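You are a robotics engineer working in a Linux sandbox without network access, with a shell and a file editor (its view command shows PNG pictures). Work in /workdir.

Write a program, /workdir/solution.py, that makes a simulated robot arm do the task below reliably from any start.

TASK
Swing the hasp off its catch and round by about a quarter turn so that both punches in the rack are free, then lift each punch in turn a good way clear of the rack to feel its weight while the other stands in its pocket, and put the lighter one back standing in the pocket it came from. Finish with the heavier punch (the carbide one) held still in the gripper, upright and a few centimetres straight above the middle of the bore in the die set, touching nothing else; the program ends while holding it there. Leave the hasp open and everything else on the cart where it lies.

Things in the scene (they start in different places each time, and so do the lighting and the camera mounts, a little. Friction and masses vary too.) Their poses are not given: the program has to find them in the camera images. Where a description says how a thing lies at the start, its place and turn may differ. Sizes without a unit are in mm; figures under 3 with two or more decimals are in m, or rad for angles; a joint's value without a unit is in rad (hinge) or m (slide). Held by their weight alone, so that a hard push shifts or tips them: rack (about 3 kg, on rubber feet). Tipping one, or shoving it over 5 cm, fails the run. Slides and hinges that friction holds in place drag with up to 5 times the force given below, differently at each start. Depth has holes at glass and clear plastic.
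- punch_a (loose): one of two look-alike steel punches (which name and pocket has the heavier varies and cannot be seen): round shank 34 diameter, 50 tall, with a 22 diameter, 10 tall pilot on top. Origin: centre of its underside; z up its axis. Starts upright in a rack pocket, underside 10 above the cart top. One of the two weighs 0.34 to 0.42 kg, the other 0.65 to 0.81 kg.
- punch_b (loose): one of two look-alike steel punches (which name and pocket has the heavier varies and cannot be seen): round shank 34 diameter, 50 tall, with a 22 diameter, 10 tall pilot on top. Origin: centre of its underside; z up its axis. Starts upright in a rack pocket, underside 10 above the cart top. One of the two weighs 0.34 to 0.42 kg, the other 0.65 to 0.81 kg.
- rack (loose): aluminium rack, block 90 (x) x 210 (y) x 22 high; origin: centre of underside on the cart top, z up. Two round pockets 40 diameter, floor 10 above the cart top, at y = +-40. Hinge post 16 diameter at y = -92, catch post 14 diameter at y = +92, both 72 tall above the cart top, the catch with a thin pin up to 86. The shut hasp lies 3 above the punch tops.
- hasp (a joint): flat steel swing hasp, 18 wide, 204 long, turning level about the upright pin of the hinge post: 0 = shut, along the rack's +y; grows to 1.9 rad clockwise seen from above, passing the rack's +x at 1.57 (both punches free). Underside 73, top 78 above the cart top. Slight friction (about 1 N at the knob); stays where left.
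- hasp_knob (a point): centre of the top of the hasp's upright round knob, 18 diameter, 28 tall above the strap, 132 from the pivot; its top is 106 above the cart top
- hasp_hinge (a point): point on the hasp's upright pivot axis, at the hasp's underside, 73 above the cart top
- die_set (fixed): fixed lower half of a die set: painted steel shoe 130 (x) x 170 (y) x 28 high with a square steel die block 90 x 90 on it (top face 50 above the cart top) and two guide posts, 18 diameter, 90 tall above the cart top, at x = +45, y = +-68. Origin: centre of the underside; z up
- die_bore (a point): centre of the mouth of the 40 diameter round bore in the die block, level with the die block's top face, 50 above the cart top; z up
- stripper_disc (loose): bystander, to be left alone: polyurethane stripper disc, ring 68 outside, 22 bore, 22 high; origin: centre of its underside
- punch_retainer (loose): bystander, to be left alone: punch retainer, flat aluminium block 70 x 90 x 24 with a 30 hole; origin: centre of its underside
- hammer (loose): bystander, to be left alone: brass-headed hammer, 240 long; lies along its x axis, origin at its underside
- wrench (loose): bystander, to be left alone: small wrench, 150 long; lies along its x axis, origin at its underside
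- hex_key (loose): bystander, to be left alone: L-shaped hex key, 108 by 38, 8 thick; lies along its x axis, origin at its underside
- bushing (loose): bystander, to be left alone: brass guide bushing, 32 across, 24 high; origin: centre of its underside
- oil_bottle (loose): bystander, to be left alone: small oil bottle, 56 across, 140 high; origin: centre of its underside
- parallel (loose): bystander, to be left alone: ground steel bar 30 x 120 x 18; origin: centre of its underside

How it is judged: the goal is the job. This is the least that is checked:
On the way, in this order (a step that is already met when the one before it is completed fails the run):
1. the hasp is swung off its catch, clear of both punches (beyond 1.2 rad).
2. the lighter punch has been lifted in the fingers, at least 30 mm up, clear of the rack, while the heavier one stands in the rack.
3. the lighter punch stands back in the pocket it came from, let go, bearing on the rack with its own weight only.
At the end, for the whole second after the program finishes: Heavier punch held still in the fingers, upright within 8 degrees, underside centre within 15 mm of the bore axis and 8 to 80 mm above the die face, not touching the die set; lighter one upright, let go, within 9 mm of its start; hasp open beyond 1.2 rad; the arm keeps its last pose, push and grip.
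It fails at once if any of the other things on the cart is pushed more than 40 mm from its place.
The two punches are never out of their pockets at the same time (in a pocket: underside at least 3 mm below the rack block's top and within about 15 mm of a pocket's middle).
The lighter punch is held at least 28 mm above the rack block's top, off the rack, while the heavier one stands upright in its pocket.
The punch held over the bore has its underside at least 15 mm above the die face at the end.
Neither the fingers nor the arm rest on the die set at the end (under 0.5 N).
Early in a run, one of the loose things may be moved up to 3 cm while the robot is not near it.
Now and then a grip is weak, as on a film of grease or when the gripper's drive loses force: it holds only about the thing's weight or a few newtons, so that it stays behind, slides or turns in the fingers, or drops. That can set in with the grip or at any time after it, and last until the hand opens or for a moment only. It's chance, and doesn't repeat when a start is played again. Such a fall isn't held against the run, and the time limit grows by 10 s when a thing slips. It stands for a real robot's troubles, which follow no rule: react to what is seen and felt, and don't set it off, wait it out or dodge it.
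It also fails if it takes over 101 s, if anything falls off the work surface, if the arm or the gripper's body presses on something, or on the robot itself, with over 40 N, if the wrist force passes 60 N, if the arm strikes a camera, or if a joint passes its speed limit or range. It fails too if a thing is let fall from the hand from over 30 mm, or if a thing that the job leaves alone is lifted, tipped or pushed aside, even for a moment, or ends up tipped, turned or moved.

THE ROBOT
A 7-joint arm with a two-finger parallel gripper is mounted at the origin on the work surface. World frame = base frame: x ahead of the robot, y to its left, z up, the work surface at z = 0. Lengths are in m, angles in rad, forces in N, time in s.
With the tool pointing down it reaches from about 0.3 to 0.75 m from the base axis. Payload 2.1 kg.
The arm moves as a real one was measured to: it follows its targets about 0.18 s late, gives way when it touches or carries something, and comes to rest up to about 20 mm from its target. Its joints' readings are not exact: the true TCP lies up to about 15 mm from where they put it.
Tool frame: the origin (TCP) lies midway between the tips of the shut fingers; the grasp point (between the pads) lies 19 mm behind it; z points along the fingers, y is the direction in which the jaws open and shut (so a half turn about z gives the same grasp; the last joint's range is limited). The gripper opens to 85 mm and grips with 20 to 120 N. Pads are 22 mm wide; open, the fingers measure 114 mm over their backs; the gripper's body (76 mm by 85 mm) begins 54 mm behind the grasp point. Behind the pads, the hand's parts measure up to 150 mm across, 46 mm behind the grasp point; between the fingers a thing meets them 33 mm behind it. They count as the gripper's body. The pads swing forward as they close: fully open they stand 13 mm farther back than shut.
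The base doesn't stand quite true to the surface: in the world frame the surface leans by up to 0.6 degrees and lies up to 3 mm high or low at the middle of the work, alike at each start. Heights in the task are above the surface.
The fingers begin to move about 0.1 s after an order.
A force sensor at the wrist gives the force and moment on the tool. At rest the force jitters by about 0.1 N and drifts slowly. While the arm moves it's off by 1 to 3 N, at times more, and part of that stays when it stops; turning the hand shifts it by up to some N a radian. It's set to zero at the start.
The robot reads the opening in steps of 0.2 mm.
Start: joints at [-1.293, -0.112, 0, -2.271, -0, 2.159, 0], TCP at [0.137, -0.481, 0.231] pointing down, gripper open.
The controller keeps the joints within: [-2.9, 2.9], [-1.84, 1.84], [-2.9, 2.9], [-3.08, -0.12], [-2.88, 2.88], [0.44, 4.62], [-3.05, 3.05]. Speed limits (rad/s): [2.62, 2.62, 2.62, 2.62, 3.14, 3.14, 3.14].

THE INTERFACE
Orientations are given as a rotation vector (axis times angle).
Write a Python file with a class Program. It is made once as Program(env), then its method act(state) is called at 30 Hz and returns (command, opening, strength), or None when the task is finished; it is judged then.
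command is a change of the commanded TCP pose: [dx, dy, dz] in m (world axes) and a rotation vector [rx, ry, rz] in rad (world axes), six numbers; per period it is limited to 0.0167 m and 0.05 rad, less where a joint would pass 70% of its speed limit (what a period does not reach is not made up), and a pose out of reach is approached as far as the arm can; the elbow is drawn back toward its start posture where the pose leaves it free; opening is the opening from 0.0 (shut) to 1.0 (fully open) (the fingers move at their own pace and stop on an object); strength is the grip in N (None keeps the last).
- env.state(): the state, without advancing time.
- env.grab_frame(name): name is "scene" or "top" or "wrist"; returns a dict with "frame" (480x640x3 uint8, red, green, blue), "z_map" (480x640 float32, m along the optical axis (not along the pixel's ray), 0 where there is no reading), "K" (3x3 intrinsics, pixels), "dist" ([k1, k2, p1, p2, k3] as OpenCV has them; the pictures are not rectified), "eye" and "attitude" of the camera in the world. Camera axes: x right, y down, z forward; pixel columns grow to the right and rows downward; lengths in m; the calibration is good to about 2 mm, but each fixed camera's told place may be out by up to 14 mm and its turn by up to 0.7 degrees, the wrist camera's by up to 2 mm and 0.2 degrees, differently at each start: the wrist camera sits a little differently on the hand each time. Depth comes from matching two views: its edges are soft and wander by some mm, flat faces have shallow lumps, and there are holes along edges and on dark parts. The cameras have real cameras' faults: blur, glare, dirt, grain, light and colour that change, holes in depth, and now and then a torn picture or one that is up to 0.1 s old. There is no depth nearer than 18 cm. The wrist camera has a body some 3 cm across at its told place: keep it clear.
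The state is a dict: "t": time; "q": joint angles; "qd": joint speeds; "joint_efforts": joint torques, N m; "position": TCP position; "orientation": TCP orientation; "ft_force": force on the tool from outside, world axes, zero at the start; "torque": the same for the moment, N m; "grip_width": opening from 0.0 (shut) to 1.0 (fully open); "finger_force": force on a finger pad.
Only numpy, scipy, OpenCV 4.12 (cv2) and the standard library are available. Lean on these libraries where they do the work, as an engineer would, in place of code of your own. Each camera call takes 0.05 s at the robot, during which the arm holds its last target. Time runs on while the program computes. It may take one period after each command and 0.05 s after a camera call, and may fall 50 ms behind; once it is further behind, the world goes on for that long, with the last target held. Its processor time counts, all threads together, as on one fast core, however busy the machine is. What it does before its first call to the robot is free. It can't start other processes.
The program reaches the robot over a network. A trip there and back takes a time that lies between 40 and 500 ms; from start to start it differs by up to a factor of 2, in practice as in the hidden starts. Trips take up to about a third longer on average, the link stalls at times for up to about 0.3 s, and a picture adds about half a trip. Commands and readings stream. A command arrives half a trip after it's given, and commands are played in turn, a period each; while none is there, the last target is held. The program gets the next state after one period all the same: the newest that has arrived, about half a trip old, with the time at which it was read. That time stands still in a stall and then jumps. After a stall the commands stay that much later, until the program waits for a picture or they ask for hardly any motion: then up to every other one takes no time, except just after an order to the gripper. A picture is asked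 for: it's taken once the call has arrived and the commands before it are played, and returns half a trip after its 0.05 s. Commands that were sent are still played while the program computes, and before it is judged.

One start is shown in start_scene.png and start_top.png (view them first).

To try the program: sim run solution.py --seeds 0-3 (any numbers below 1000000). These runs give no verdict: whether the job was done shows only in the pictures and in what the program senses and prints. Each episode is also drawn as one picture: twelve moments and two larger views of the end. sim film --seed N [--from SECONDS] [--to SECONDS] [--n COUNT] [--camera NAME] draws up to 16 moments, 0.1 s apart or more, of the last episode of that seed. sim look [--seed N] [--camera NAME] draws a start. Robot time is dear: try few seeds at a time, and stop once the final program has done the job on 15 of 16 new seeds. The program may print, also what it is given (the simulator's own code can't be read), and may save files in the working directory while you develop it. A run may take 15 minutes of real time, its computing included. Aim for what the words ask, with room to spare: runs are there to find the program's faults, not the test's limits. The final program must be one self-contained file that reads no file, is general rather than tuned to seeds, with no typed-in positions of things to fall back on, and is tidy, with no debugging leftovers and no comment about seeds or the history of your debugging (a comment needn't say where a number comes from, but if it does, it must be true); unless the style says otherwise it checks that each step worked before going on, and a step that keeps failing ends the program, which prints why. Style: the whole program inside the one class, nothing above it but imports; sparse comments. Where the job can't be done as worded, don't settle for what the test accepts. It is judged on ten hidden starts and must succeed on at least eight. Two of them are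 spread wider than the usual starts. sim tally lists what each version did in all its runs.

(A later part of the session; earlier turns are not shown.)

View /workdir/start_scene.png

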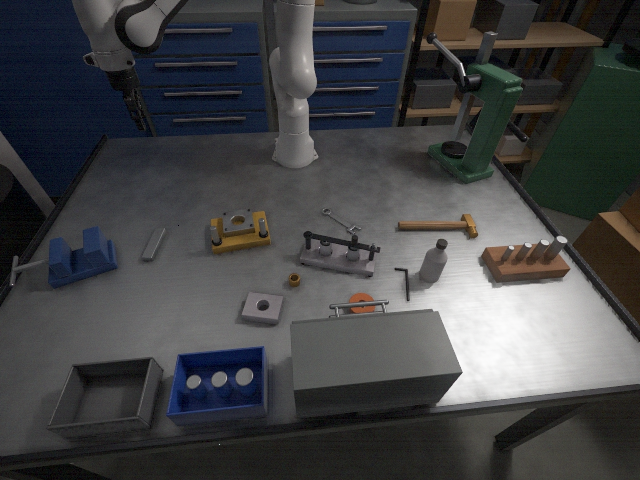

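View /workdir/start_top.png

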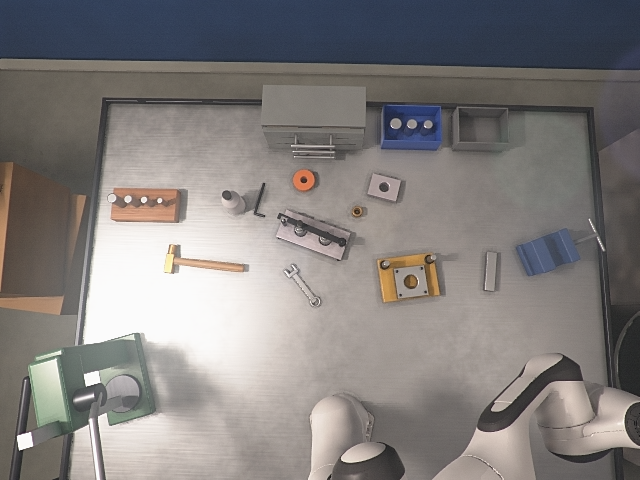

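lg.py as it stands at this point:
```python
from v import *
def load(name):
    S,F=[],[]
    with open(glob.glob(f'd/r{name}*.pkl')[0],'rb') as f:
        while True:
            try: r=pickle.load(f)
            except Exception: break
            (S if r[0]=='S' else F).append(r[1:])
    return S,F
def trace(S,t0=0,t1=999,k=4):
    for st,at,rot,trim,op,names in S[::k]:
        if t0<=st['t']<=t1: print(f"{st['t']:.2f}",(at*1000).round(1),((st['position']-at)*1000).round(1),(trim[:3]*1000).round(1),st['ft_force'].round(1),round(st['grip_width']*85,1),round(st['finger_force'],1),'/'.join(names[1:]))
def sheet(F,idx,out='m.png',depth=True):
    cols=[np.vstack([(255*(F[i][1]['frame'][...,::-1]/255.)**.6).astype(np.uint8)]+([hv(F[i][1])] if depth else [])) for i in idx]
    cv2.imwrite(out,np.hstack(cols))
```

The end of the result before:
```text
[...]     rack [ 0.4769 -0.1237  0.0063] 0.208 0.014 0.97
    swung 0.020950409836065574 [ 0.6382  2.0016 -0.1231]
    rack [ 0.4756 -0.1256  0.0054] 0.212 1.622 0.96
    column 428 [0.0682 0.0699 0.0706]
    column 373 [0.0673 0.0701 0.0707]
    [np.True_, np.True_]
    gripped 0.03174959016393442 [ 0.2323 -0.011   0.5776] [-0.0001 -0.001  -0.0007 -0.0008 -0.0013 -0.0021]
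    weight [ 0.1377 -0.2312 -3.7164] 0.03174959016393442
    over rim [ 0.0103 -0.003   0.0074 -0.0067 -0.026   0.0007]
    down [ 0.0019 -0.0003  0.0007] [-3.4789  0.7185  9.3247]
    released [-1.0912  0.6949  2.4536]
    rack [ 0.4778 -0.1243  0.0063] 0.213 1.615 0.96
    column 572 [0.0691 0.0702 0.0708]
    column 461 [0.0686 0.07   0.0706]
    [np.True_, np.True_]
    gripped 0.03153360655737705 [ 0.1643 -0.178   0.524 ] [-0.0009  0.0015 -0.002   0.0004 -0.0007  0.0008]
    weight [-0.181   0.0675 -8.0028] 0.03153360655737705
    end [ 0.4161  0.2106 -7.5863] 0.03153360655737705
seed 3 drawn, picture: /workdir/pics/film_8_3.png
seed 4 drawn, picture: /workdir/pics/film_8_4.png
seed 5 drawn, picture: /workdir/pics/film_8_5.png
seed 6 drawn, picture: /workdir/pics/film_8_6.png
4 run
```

```bash
cd /workdir; python3 -c "
from lg import *
S,F=load('21238599_5209');trace(S,21,36,3)"
```

```bash
cd /workdir; python3 -c "
from lg import *
S,F=load('21238599_5209');sheet(F,[5,6]);a=cv2.imread('m.png');S,F=load('21238632_5204');sheet(F,[6]);cv2.imwrite('m.png',np.hstack([a,cv2.imread('m.png')]))"
```

View /workdir/m.png

```text
21.43 [470.2 137.6 152.3] [0.7 0.8 4.5] [ 2.9 -1.8  5. ] [ 0.2 -0.9  0.1] 62.0 0.0 pick/move
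21.53 [470.3 137.5 145.2] [ 0.6  0.9 11.6] [ 2.9 -1.8  5. ] [ 0.2 -0.9  0.2] 62.0 0.0 pick/move
21.64 [470.4 137.4 134.7] [ 0.4  0.9 21.7] [ 2.8 -1.9  5. ] [-0.  -0.8  0.5] 62.0 0.0 pick/move
21.73 [470.6 137.2 121.7] [-0.2  0.2 33.1] [ 2.8 -1.9  4.9] [-0.  -0.7  0.6] 62.0 0.0 pick/move
21.84 [470.8 137.  106.9] [-1.5 -1.5 41.4] [ 2.8 -1.8  4.9] [ 0.8 -0.7  1.4] 62.0 0.0 pick/move
21.94 [471.  136.9  91.4] [-4.1 -3.  43.9] [ 2.8 -1.8  4.9] [ 0.5 -1.4  1. ] 62.0 0.0 pick/move
22.03 [471.2 136.7  76.3] [-6.6 -3.4 43.7] [ 2.9 -1.8  5. ] [-0.3 -1.1  0.7] 62.0 0.0 pick/move
22.13 [471.4 136.5  62.6] [-8.3 -3.7 39.9] [ 3.  -1.7  5.1] [ 0.  -0.2 -0.2] 62.0 0.0 pick/move
22.23 [471.5 136.4  51.2] [-9.3 -3.6 34.5] [ 3.  -1.7  5.1] [ 0.6 -0.5  0.2] 62.0 0.0 pick/move
22.33 [471.7 136.3  42.9] [-9.9 -3.1 27.7] [ 3.2 -1.6  5.3] [-0.3 -0.4 -0.1] 62.0 0.0 pick/move
22.43 [471.7 136.2  38.2] [-8.7 -2.5 19.7] [ 3.3 -1.6  5.4] [ 0.  -0.6 -0.3] 62.0 0.0 pick/move
22.53 [471.7 136.2  37.3] [-4.8 -1.1 12.5] [ 3.5 -1.5  5.6] [-0.2 -1.5 -0.5] 62.0 0.0 pick/settle/wait
22.63 [471.7 136.2  37.3] [-1.2 -0.3  7.7] [ 3.6 -1.5  5.7] [-0.  -0.9 -0. ] 62.0 0.0 pick/settle/wait
22.73 [471.7 136.2  37.3] [ 1.3 -0.2  4.8] [ 3.6 -1.5  5.6] [ 0.  -0.7 -0.1] 62.0 0.0 pick/settle/wait
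22.83 [471.7 136.2  37.3] [ 2.7 -0.3  3.6] [ 3.4 -1.4  5.3] [-0.1 -1.  -0.1] 62.0 0.0 pick/settle/wait
22.93 [471.7 136.2  37.3] [ 3.3 -0.3  3.6] [ 2.9 -1.4  4.7] [ 0.1 -0.9  0.2] 62.0 0.0 pick/settle
23.03 [471.7 136.2  37.3] [ 3.1 -0.4  3.3] [ 2.5 -1.3  4.2] [ 0.1 -0.9  0.2] 62.0 0.0 pick/settle
23.13 [471.7 136.2  37.3] [ 2.6 -0.6  2.4] [ 2.1 -1.3  3.8] [-0.2 -0.9  0.1] 62.0 0.0 pick/settle
23.23 [471.7 136.2  37.3] [ 1.7 -0.8  1.2] [ 1.8 -1.2  3.6] [-0.2 -0.9  0.2] 62.0 0.0 pick/settle
23.33 [471.7 136.2  37.3] [ 0.8 -1.1  0. ] [ 1.6 -1.   3.6] [-0.1 -0.7  0.1] 62.0 0.0 pick/settle
23.43 [471.7 136.2  37.3] [ 0.1 -1.  -0.7] [ 1.6 -0.9  3.6] [ 0.3 -0.9  0. ] 62.0 0.0 pick/settle
23.53 [471.7 136.2  37.3] [-0.1 -0.8 -0.9] [ 1.6 -0.7  3.8] [ 0.1 -0.7  0.1] 62.0 0.0 pick/settle
23.63 [471.7 136.2  37.3] [ 0.3 -0.3 -0.5] [ 1.6 -0.7  3.9] [-0.6 -1.  -0.2] 62.0 0.0 pick/settle
23.73 [471.7 136.2  37.3] [2.8 0.7 1. ] [ 1.3 -0.7  3.8] [-0.6 -0.9 -0.5] 62.0 0.0 pick/settle
23.83 [471.7 136.2  37.3] [5.7 1.7 2.9] [ 0.6 -0.9  3.5] [ 0.3 -0.7 -0.3] 62.0 0.0 pick/settle
23.93 [471.7 136.2  37.3] [6.4 1.9 3.5] [-0.3 -1.2  3. ] [ 0.2 -0.7  0.1] 62.0 0.0 pick/settle
24.03 [471.7 136.2  37.3] [2.9 0.9 1.9] [-0.9 -1.4  2.6] [-0.1 -1.   0.4] 62.0 0.0 pick/settle
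24.13 [471.7 136.2  37.3] [-2.  -0.6 -0.7] [-0.9 -1.4  2.6] [ 0.1 -1.3 -0.4] 62.0 0.0 pick/settle
24.23 [471.7 136.2  37.3] [-6.  -1.9 -3.1] [-0.2 -1.2  2.9] [-0.4 -0.7 -0.4] 62.0 0.0 pick/settle
24.33 [471.7 136.2  37.3] [-7.4 -2.4 -4. ] [ 0.9 -0.8  3.5] [-0.2 -0.9 -0.2] 62.0 0.0 pick/settle
24.43 [471.7 136.2  37.3] [-5.4 -1.8 -3.2] [ 1.8 -0.5  4. ] [-0.3 -0.6 -0.5] 62.0 0.0 pick/settle
24.54 [471.7 136.2  37.3] [1.5 0.5 0.4] [ 2.  -0.5  4.1] [-0.2 -0.9 -0.4] 62.0 0.0 pick/settle
24.63 [471.7 136.2  37.3] [7.  2.3 3.9] [ 1.2 -0.7  3.8] [ 0.5 -0.8 -0.2] 62.0 0.0 pick/settle
24.73 [471.7 136.2  37.3] [10.2  3.6  6. ] [ 0.  -1.2  3. ] [ 0.7 -0.6  0.4] 62.0 0.0 pick/settle
24.83 [471.7 136.2  37.3] [7.7 2.8 4.8] [-1.1 -1.6  2.2] [ 0.7 -0.7  0.5] 62.0 0.0 pick/settle
24.93 [471.7 136.2  37.3] [ 0.2 -0.   0.7] [-1.1 -1.6  2.2] [-0.  -0.8  0.3] 62.0 0.0 pick/wait
25.04 [471.7 136.2  37.3] [-7.1 -3.3 -3.7] [-1.1 -1.6  2.2] [-0.2 -0.8 -0.2] 62.0 0.0 pick/wait
25.13 [471.7 136.2  37.3] [-10.5  -4.9  -5.8] [-1.1 -1.6  2.2] [-0.2 -1.4  0.1] 62.0 0.0 pick/jaws/wait
25.23 [471.7 136.2  37.3] [-9.9 -4.5 -5.6] [-1.1 -1.6  2.2] [-0.2 -1.3 -0.5] 62.0 0.0 pick/jaws/wait
25.33 [471.7 136.2  37.3] [-4.4 -1.7 -2.6] [-1.1 -1.6  2.2] [ 0.2 -0.9  0.1] 55.1 0.0 pick/jaws/wait
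25.43 [471.7 136.2  37.3] [1.3 1.8 1. ] [-1.1 -1.6  2.2] [-0.2 -0.9  0.8] 40.2 0.7 pick/jaws
25.53 [471.7 136.2  37.3] [2.2 4.1 2.3] [-1.1 -1.6  2.2] [-1.6 -1.6 -0.9] 31.5 80.4 pick/jaws
25.63 [471.7 136.2  37.5] [2.1 4.  2.1] [-1.2 -1.8  2.1] [-0.7  0.1 -0.2] 31.5 80.4 pick/move
25.73 [471.7 136.2  40. ] [ 1.6  3.3 -0.7] [-1.3 -2.1  1.9] [0.5 2.  6.9] 31.5 81.0 pick/move
25.84 [471.6 136.3  45.3] [-0.2  0.8 -7.3] [-1.4 -2.2  1.8] [1.7 0.4 4. ] 32.4 42.9 pick/move
25.93 [471.5 136.3  52.7] [ -1.7  -2.1 -16.1] [-1.3 -2.2  1.8] [0.4 1.3 3.2] 32.6 42.3 pick/move
26.03 [471.3 136.3  61.6] [ -1.5  -2.4 -25. ] [-1.2 -2.1  1.9] [ 1.8  1.2 -1.6] 32.6 41.8 pick/move
26.13 [471.1 136.4  71. ] [ -2.2  -2.7 -33.7] [-1.2 -2.   2. ] [ 0.7  0.2 -3.6] 32.6 40.9 pick/move
26.23 [471.  136.4  79.9] [ -2.3  -2.9 -38.8] [-1.1 -2.   2.2] [ 1.  -0.6 -3.7] 32.4 36.3 pick/move
26.33 [470.8 136.5  87.4] [ -2.6  -3.2 -38.7] [-1.  -1.9  2.4] [ 1.3 -0.9 -2.7] 32.4 28.0 pick/move
26.43 [470.7 136.5  92.6] [ -3.2  -3.4 -34.2] [-0.9 -1.8  2.6] [ 0.7 -0.9 -3.9] 31.3 40.8 pick/move
26.53 [470.7 136.5  95.1] [ -3.9  -3.2 -26.5] [-0.8 -1.7  2.9] [-2.4  0.8  0.9] 21.6 2.6 pick/move
26.63 [470.7 136.5  95.3] [ -3.7  -2.6 -16.1] [-0.6 -1.5  3.3] [ 0.2 -0.7 -0.5] 8.9 0.0 pick/settle/wait
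26.73 [470.7 136.5  95.3] [-0.7 -1.  -5.3] [-0.4 -1.4  3.5] [-0.2 -1.   0.1] 0.0 0.0 pick/settle/wait
26.83 [470.7 136.5  95.3] [3.9 0.8 4. ] [-0.6 -1.4  3.3] [-0.1 -0.9  0.4] 0.0 0.0 pick/settle/wait
26.93 [470.7 136.5  95.3] [7.2 1.7 9.4] [-1.3 -1.6  2.4] [ 0.1 -0.8  0.8] 0.0 0.0 pick/settle
27.03 [470.7 136.5  95.3] [ 7.9  1.8 10.4] [-2.5 -1.9  1.2] [ 0.4 -0.9  0.1] 0.0 0.0 pick/settle
27.13 [470.7 136.5  95.3] [ 1.9 -0.   6.2] [-3.1 -2.   0.1] [ 0.8 -1.   1.4] 0.0 0.0 pick/settle
27.23 [470.7 136.5  95.3] [-7.2 -2.8 -3. ] [-2.5 -1.7  0.1] [-0.1 -0.7  0.4] 0.0 0.0 pick/settle
27.33 [470.7 136.5  95.3] [-14.4  -4.9 -11.6] [-1.3 -1.1  1.2] [-0.1 -0.5 -0.8] 0.0 0.0 pick/settle
27.43 [470.7 136.5  95.3] [-15.8  -5.2 -15.1] [-0.1 -0.3  2.4] [-0.2 -0.8 -1.2] 0.0 0.0 pick/settle
27.53 [470.7 136.5  95.3] [ -8.7  -3.  -11.6] [1.1 0.2 3.6] [-0.5 -0.8 -0.7] 0.0 0.0 pick/settle
27.63 [470.7 136.5  95.3] [ 2.4  0.2 -3.1] [1.3 0.4 4.5] [-0.1 -0.8  0.3] 0.0 0.0 pick/settle
27.73 [470.7 136.5  95.3] [10.3  2.6  5.5] [0.2 0.1 4.1] [ 0.5 -1.2  0.9] 0.0 0.0 pick/settle
27.83 [470.7 136.5  95.3] [13.3  3.5 10.4] [-1.  -0.4  2.9] [-0.  -0.9  0.6] 0.0 0.0 pick/settle
27.93 [470.7 136.5  95.3] [10.1  2.5  9.4] [-1.8 -0.7  2.1] [ 0.7 -0.2  0.6] 0.0 0.0 pick/wait
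28.03 [470.7 136.5  95.3] [2.2 0.1 4.2] [-1.8 -0.7  2.1] [-0.  -0.6  1.7] 0.0 0.0 pick/wait
28.13 [470.7 136.5  95.3] [-7.4 -2.7 -3.4] [-1.8 -0.7  2.1] [-0.1 -0.9  0.5] 0.0 0.0 pick/wait
28.23 [470.7 136.5  95.3] [-13.8  -4.6 -10.2] [-1.8 -0.7  2.1] [-0.1 -0.8 -0.6] 0.0 0.0 pick/wait
28.33 [470.7 136.5  95.1] [-14.3  -4.7 -12.1] [-1.8 -0.7  2.1] [-0.1 -0.9 -0.6] 0.0 0.0 put_back/move
28.63 [470.8 136.5  91.3] [8.  2.2 8.7] [-2.4 -0.9  1.9] [ 0.  -0.7  0.4] 0.0 0.0 put_back/move
28.73 [470.9 136.5  83.9] [10.   2.8 19.1] [-3.1 -1.1  1.3] [-0.5 -1.   0.5] 0.0 0.0 put_back/move
28.83 [471.1 136.4  74.7] [ 6.4  1.9 26.2] [-3.4 -1.2  1. ] [ 0.5 -0.7  1. ] 0.0 0.0 put_back/move
28.93 [471.2 136.4  65.9] [-3.2 -0.9 26.4] [-3.5 -1.2  0.9] [-0.5 -1.3  0.6] 0.0 0.0 put_back/move
29.03 [471.3 136.3  59.6] [-11.9  -3.3  21. ] [-3.2 -1.1  0.9] [-0.6 -1.   0. ] 0.0 0.0 put_back/move
29.13 [471.4 136.3  57.3] [-12.5  -3.7  17. ] [-2.9 -0.9  0.8] [ 0.4 -0.6  8.5] -0.0 3.5 put_back/move
29.23 [471.4 136.3  57.3] [-10.4  -3.2  17.1] [-2.2 -0.7  0.3] [-3.7 -1.8 11. ] -0.0 5.3 put_back/settle/wait
29.33 [471.4 136.3  57.3] [-8.4 -3.  17.6] [-1.4 -0.4 -0.6] [-6.7 -3.5 14.8] -0.0 7.3 put_back/settle/wait
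29.43 [471.4 136.3  57.3] [-7.3 -3.3 17.8] [-0.4  0.1 -1.7] [-7.1 -3.6 14. ] -0.0 7.0 put_back/settle
29.53 [471.4 136.3  57.3] [-6.8 -3.2 18. ] [ 0.9  0.6 -3.2] [-7.3 -3.8 14.6] -0.0 7.3 put_back/settle
29.64 [471.4 136.3  57.3] [-6.3 -3.  18.1] [ 2.   1.2 -4.7] [-7.8 -3.8 15.5] -0.0 7.7 put_back/settle
29.73 [471.4 136.3  57.3] [-5.7 -2.8 18.2] [ 3.1  1.7 -6.2] [-8.1 -4.1 16.7] -0.0 8.2 put_back/settle
29.83 [471.4 136.3  57.3] [-4.8 -2.5 18.5] [ 4.   2.2 -7.6] [-8.3 -4.1 17.7] -0.0 8.8 put_back/settle
29.93 [471.4 136.3  57.3] [-3.6 -2.1 18.8] [ 4.7  2.6 -9.1] [-7.9 -4.1 18.5] -0.0 9.2 put_back/settle
30.03 [471.4 136.3  57.3] [-1.3 -1.4 19.4] [  5.1   2.9 -10.6] [-7.  -3.9 19. ] -0.0 9.5 put_back/settle
30.13 [471.4 136.3  57.3] [ 2.3 -0.1 20.1] [  4.9   3.  -12.1] [-5.3 -2.8 18.7] -0.0 9.4 put_back/settle
30.23 [471.4 136.3  57.3] [ 7.4  1.7 20.5] [  3.9   2.8 -13.6] [-2.6 -1.7 17.6] -0.0 8.7 put_back/settle
30.33 [471.4 136.3  57.3] [13.5  3.9 20.1] [  2.4   2.2 -15.1] [ 0.7 -0.6 15.8] -0.0 7.6 put_back/settle
30.43 [471.4 136.3  57.3] [19.3  5.9 18.1] [  0.9   1.2 -16.6] [ 4.4  0.5 14.5] -0.0 6.8 put_back/settle
30.53 [471.4 136.3  57.3] [19.   5.9 10.9] [ -0.5   0.1 -18.1] [12.8  1.3 14.8] 0.0 9.0 put_back/settle
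30.63 [471.4 136.3  57.3] [24.1  7.4  6. ] [ -2.   -1.1 -19.4] [14.1  2.2 14.8] -0.0 8.2 put_back/settle
30.73 [471.4 136.3  57.3] [26.4  7.4  4.2] [ -3.5  -2.4 -20.2] [10.1  1.1 20.1] -0.0 10.8 put_back/settle
30.83 [471.4 136.3  57.3] [26.5  7.1  4.5] [ -5.   -3.7 -20.9] [ 9.   1.  16.5] -0.0 8.7 put_back/settle
30.93 [471.4 136.3  57.3] [26.3  7.   4.7] [ -6.5  -4.9 -21.8] [ 9.5  1.3 14.6] -0.0 7.9 put_back/settle
31.04 [471.4 136.3  57.3] [26.2  7.   4.7] [ -8.   -6.2 -22.6] [10.4  1.6 14.5] -0.0 7.9 put_back/settle
31.13 [471.4 136.3  57.3] [26.   6.9  4.7] [ -9.5  -7.4 -23.5] [10.9  1.7 14.5] -0.0 8.0 put_back/settle
31.23 [471.4 136.3  57.3] [25.9  6.9  4.7] [-11.   -8.7 -24.3] [11.6  1.8 14.8] -0.0 8.1 put_back/settle
31.33 [471.4 136.3  57.3] [25.7  6.8  4.6] [-12.5  -9.9 -25. ] [12.4  2.1 15.2] -0.0 8.3 put_back/settle
31.43 [471.4 136.3  56.7] [25.6  6.6  5.3] [-13.8 -11.  -25. ] [12.9  2.6 15.1] -0.0 8.4 put_back
31.53 [471.4 136.3  54.7] [25.4  6.3  7.3] [-15.  -11.9 -25. ] [13.5  2.7 15.4] -0.0 8.5 put_back
31.63 [471.5 136.3  52.7] [25.3  6.2  9.4] [-16.1 -12.7 -25. ] [13.9  3.1 14.9] -0.0 8.4 put_back
31.73 [471.5 136.3  50.7] [25.1  6.  11.4] [-17.1 -13.5 -25. ] [14.5  3.3 15.3] -0.0 8.6 put_back
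31.84 [471.5 136.3  48.7] [25.   5.9 13.3] [-18.2 -14.2 -25. ] [14.9  3.4 15.7] -0.0 8.8 put_back
31.93 [471.6 136.3  46.7] [24.9  5.8 15.3] [-19.2 -14.9 -25. ] [15.2  3.5 15.9] -0.0 9.0 put_back
32.03 [471.6 136.3  44.7] [24.9  5.9 17.3] [-20.3 -15.7 -25. ] [15.4  3.4 16.2] -0.0 9.1 put_back
32.13 [471.6 136.2  42.7] [24.8  5.8 19.2] [-21.3 -16.4 -25. ] [15.3  3.5 16.3] -0.0 9.1 put_back
32.23 [471.7 136.2  40.7] [24.7  5.5 20.9] [-22.3 -17.1 -25. ] [16.9  3.8 19.1] -0.0 10.7 put_back
32.34 [471.7 136.2  40.7] [24.9  4.3 20.1] [-22.3 -17.1 -25. ] [17.7  3.1 24.2] -0.0 13.4 put_back/wait
32.43 [471.7 136.2  40.7] [25.5  3.  19.5] [-22.3 -17.1 -25. ] [16.3  2.5 27.1] -0.0 14.9 put_back/wait
32.53 [471.7 136.2  40.7] [25.7  1.9 19.2] [-22.3 -17.1 -25. ] [15.9  1.5 27.8] -0.0 15.2 put_back/jaws/wait
32.64 [471.7 136.2  40.7] [25.8  1.5 19.2] [-22.3 -17.1 -25. ] [15.9  1.3 27.6] -0.0 15.3 put_back/jaws/wait
32.73 [471.7 136.2  40.7] [25.8  1.4 19.1] [-22.3 -17.1 -25. ] [15.9  1.5 27.5] -0.0 15.3 put_back/jaws/wait
32.83 [471.7 136.2  40.7] [30.   0.  20.3] [-22.3 -17.1 -25. ] [23.4 -1.3 24.2] 11.9 15.1 put_back/jaws
32.93 [471.7 136.2  40.7] [36.3 -2.7 20.6] [-22.3 -17.1 -25. ] [25.3 -2.3 24.1] 26.8 15.5 put_back/jaws
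33.03 [471.7 136.2  40.7] [40.5 -5.2 19.8] [-22.3 -17.1 -25. ] [23.8 -2.7 31. ] 41.7 15.0 put_back/jaws
33.14 [471.7 136.2  40.7] [23.1 -8.6  9.2] [-22.3 -17.1 -25. ] [ 2.6 -1.5  3.8] 57.7 0.8 put_back/jaws
33.23 [471.7 136.2  40.7] [ -7.2 -11.2 -11.5] [-22.3 -17.1 -25. ] [-0.7  0.3 -0.6] 62.0 0.0 put_back/jaws
33.33 [471.7 136.2  41.1] [-16.2 -11.8 -18.9] [-22.  -16.8 -24.7] [ 2.  -0.5  3.3] 62.0 0.8 put_back/move
33.43 [471.5 136.3  47.3] [-16.7 -11.7 -25.1] [-21.2 -16.  -23.9] [ 4.  -1.4  3.8] 62.0 2.0 put_back/move
33.53 [471.3 136.3  60.1] [-16.4 -11.8 -37.9] [-20.8 -15.5 -23.5] [ 3.1 -1.6  3.4] 62.0 1.8 put_back/move
33.63 [471.  136.4  78. ] [-15.8 -11.8 -55.5] [-20.6 -15.4 -23.3] [ 0.3 -1.3  0.5] 62.0 0.2 put_back/move
33.73 [470.6 136.6  98.5] [-15.6 -12.  -75.2] [-20.5 -15.3 -23.2] [ 0.4 -0.9 -0.1] 62.0 0.0 put_back/move
33.83 [470.3 136.7 119. ] [-19.1 -13.4 -91.8] [-20.5 -15.2 -23.1] [ 0.1 -1.3 -1.3] 62.0 0.0 put_back/move
33.93 [469.9 136.8 136.8] [-22.2 -14.5 -98.5] [-20.4 -15.2 -23.1] [ 0.1 -1.6 -1.1] 62.0 0.0 put_back/move
33.94 [469.7 136.8 149.7] [ -22.2  -14.7 -110.1] [-20.4 -15.1 -23. ] [-0.  -1.4 -1. ] 62.0 0.0 put_back/move
34.13 [469.6 136.9 155.9] [-24.6 -14.4 -77. ] [-20.2 -15.  -22.9] [ 0.1 -0.6  0.9] 62.0 0.0 put_back/move
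34.23 [470.2 138.4 156.3] [-25.  -15.3 -59.9] [-19.9 -14.7 -22.6] [-0.  -0.5  1.4] 62.0 0.0 pick/hover/move
34.33 [473.4 145.9 156.3] [-29.3 -22.9 -48.8] [-19.3 -14.1 -22. ] [-0.2 -0.8  0.4] 62.0 0.0 pick/hover/move
34.43 [478.6 158.4 156.3] [-34.9 -35.3 -39.2] [-19.  -13.7 -21.7] [-1.2 -1.  -1.1] 62.0 0.0 pick/hover/move
34.53 [485.1 173.8 156.4] [-35.6 -48.7 -28. ] [-18.9 -13.6 -21.5] [ 0.1 -0.3  0.5] 62.0 0.0 pick/hover/move
34.64 [491.5 189.1 156.4] [-35.4 -61.1 -18.6] [-18.8 -13.5 -21.4] [ 0.2 -1.4  0.5] 62.0 0.0 pick/hover/move
34.73 [496.7 201.6 156.4] [-36.8 -69.1 -14.2] [-18.7 -13.4 -21.3] [ 0.5 -1.7  0.3] 62.0 0.0 pick/hover/move
34.83 [499.9 209.2 156.4] [-37.2 -67.9 -10.8] [-18.6 -13.3 -21.2] [ 0.5 -2.1  0.5] 62.0 0.0 pick/hover/move
34.93 [500.5 210.7 156.5] [-36.7 -56.7 -11.4] [-18.3 -13.  -21. ] [-0.1 -1.8  0.2] 62.0 0.0 pick/hover/settle/wait
35.03 [500.5 210.7 156.5] [-34.4 -41.4 -15.9] [-17.7 -12.4 -20.4] [-0.3 -0.1 -0.1] 62.0 0.0 pick/hover/settle/wait
35.13 [500.5 210.7 156.5] [-30.4 -26.6 -21.1] [-16.8 -11.6 -19.5] [ 0.1  0.1 -0.3] 62.0 0.0 pick/hover/settle/wait
35.23 [500.5 210.7 156.5] [-26.  -15.6 -25.2] [-15.5 -10.3 -18.2] [ 0.2  0.  -0.6] 62.0 0.0 pick/hover/settle
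35.33 [500.5 210.7 156.5] [-22.7 -10.3 -27.6] [-14.1  -8.8 -16.7] [ 0.4 -0.4 -0.4] 62.0 0.0 pick/hover/settle
35.44 [500.5 210.7 156.5] [-19.8  -8.5 -27.6] [-12.6  -7.3 -15.2] [ 0.2 -0.5 -0.2] 62.0 0.0 pick/hover/settle
35.53 [500.5 210.7 156.5] [-17.8  -7.5 -25.9] [-11.1  -5.9 -13.7] [-0.1 -0.6 -0.2] 62.0 0.0 pick/hover/settle
35.64 [500.5 210.7 156.5] [-13.1  -5.2 -21.7] [ -9.6  -4.8 -12.3] [-0.3 -1.1 -0.5] 62.0 0.0 pick/hover/settle
35.73 [500.5 210.7 156.5] [ -7.7  -2.9 -15.9] [ -8.1  -4.1 -10.8] [-0.1 -0.4  0.4] 62.0 0.0 pick/hover/settle
35.83 [500.5 210.7 156.5] [-3.3 -1.6 -9.6] [-7.3 -3.8 -9.3] [ 0.2 -0.8  0.3] 62.0 0.0 pick/hover/settle
35.93 [500.5 210.7 156.5] [-0.5 -1.2 -5.2] [-7.2 -3.7 -8.8] [ 0.2 -0.8  0.3] 62.0 0.0 pick/hover/wait
```

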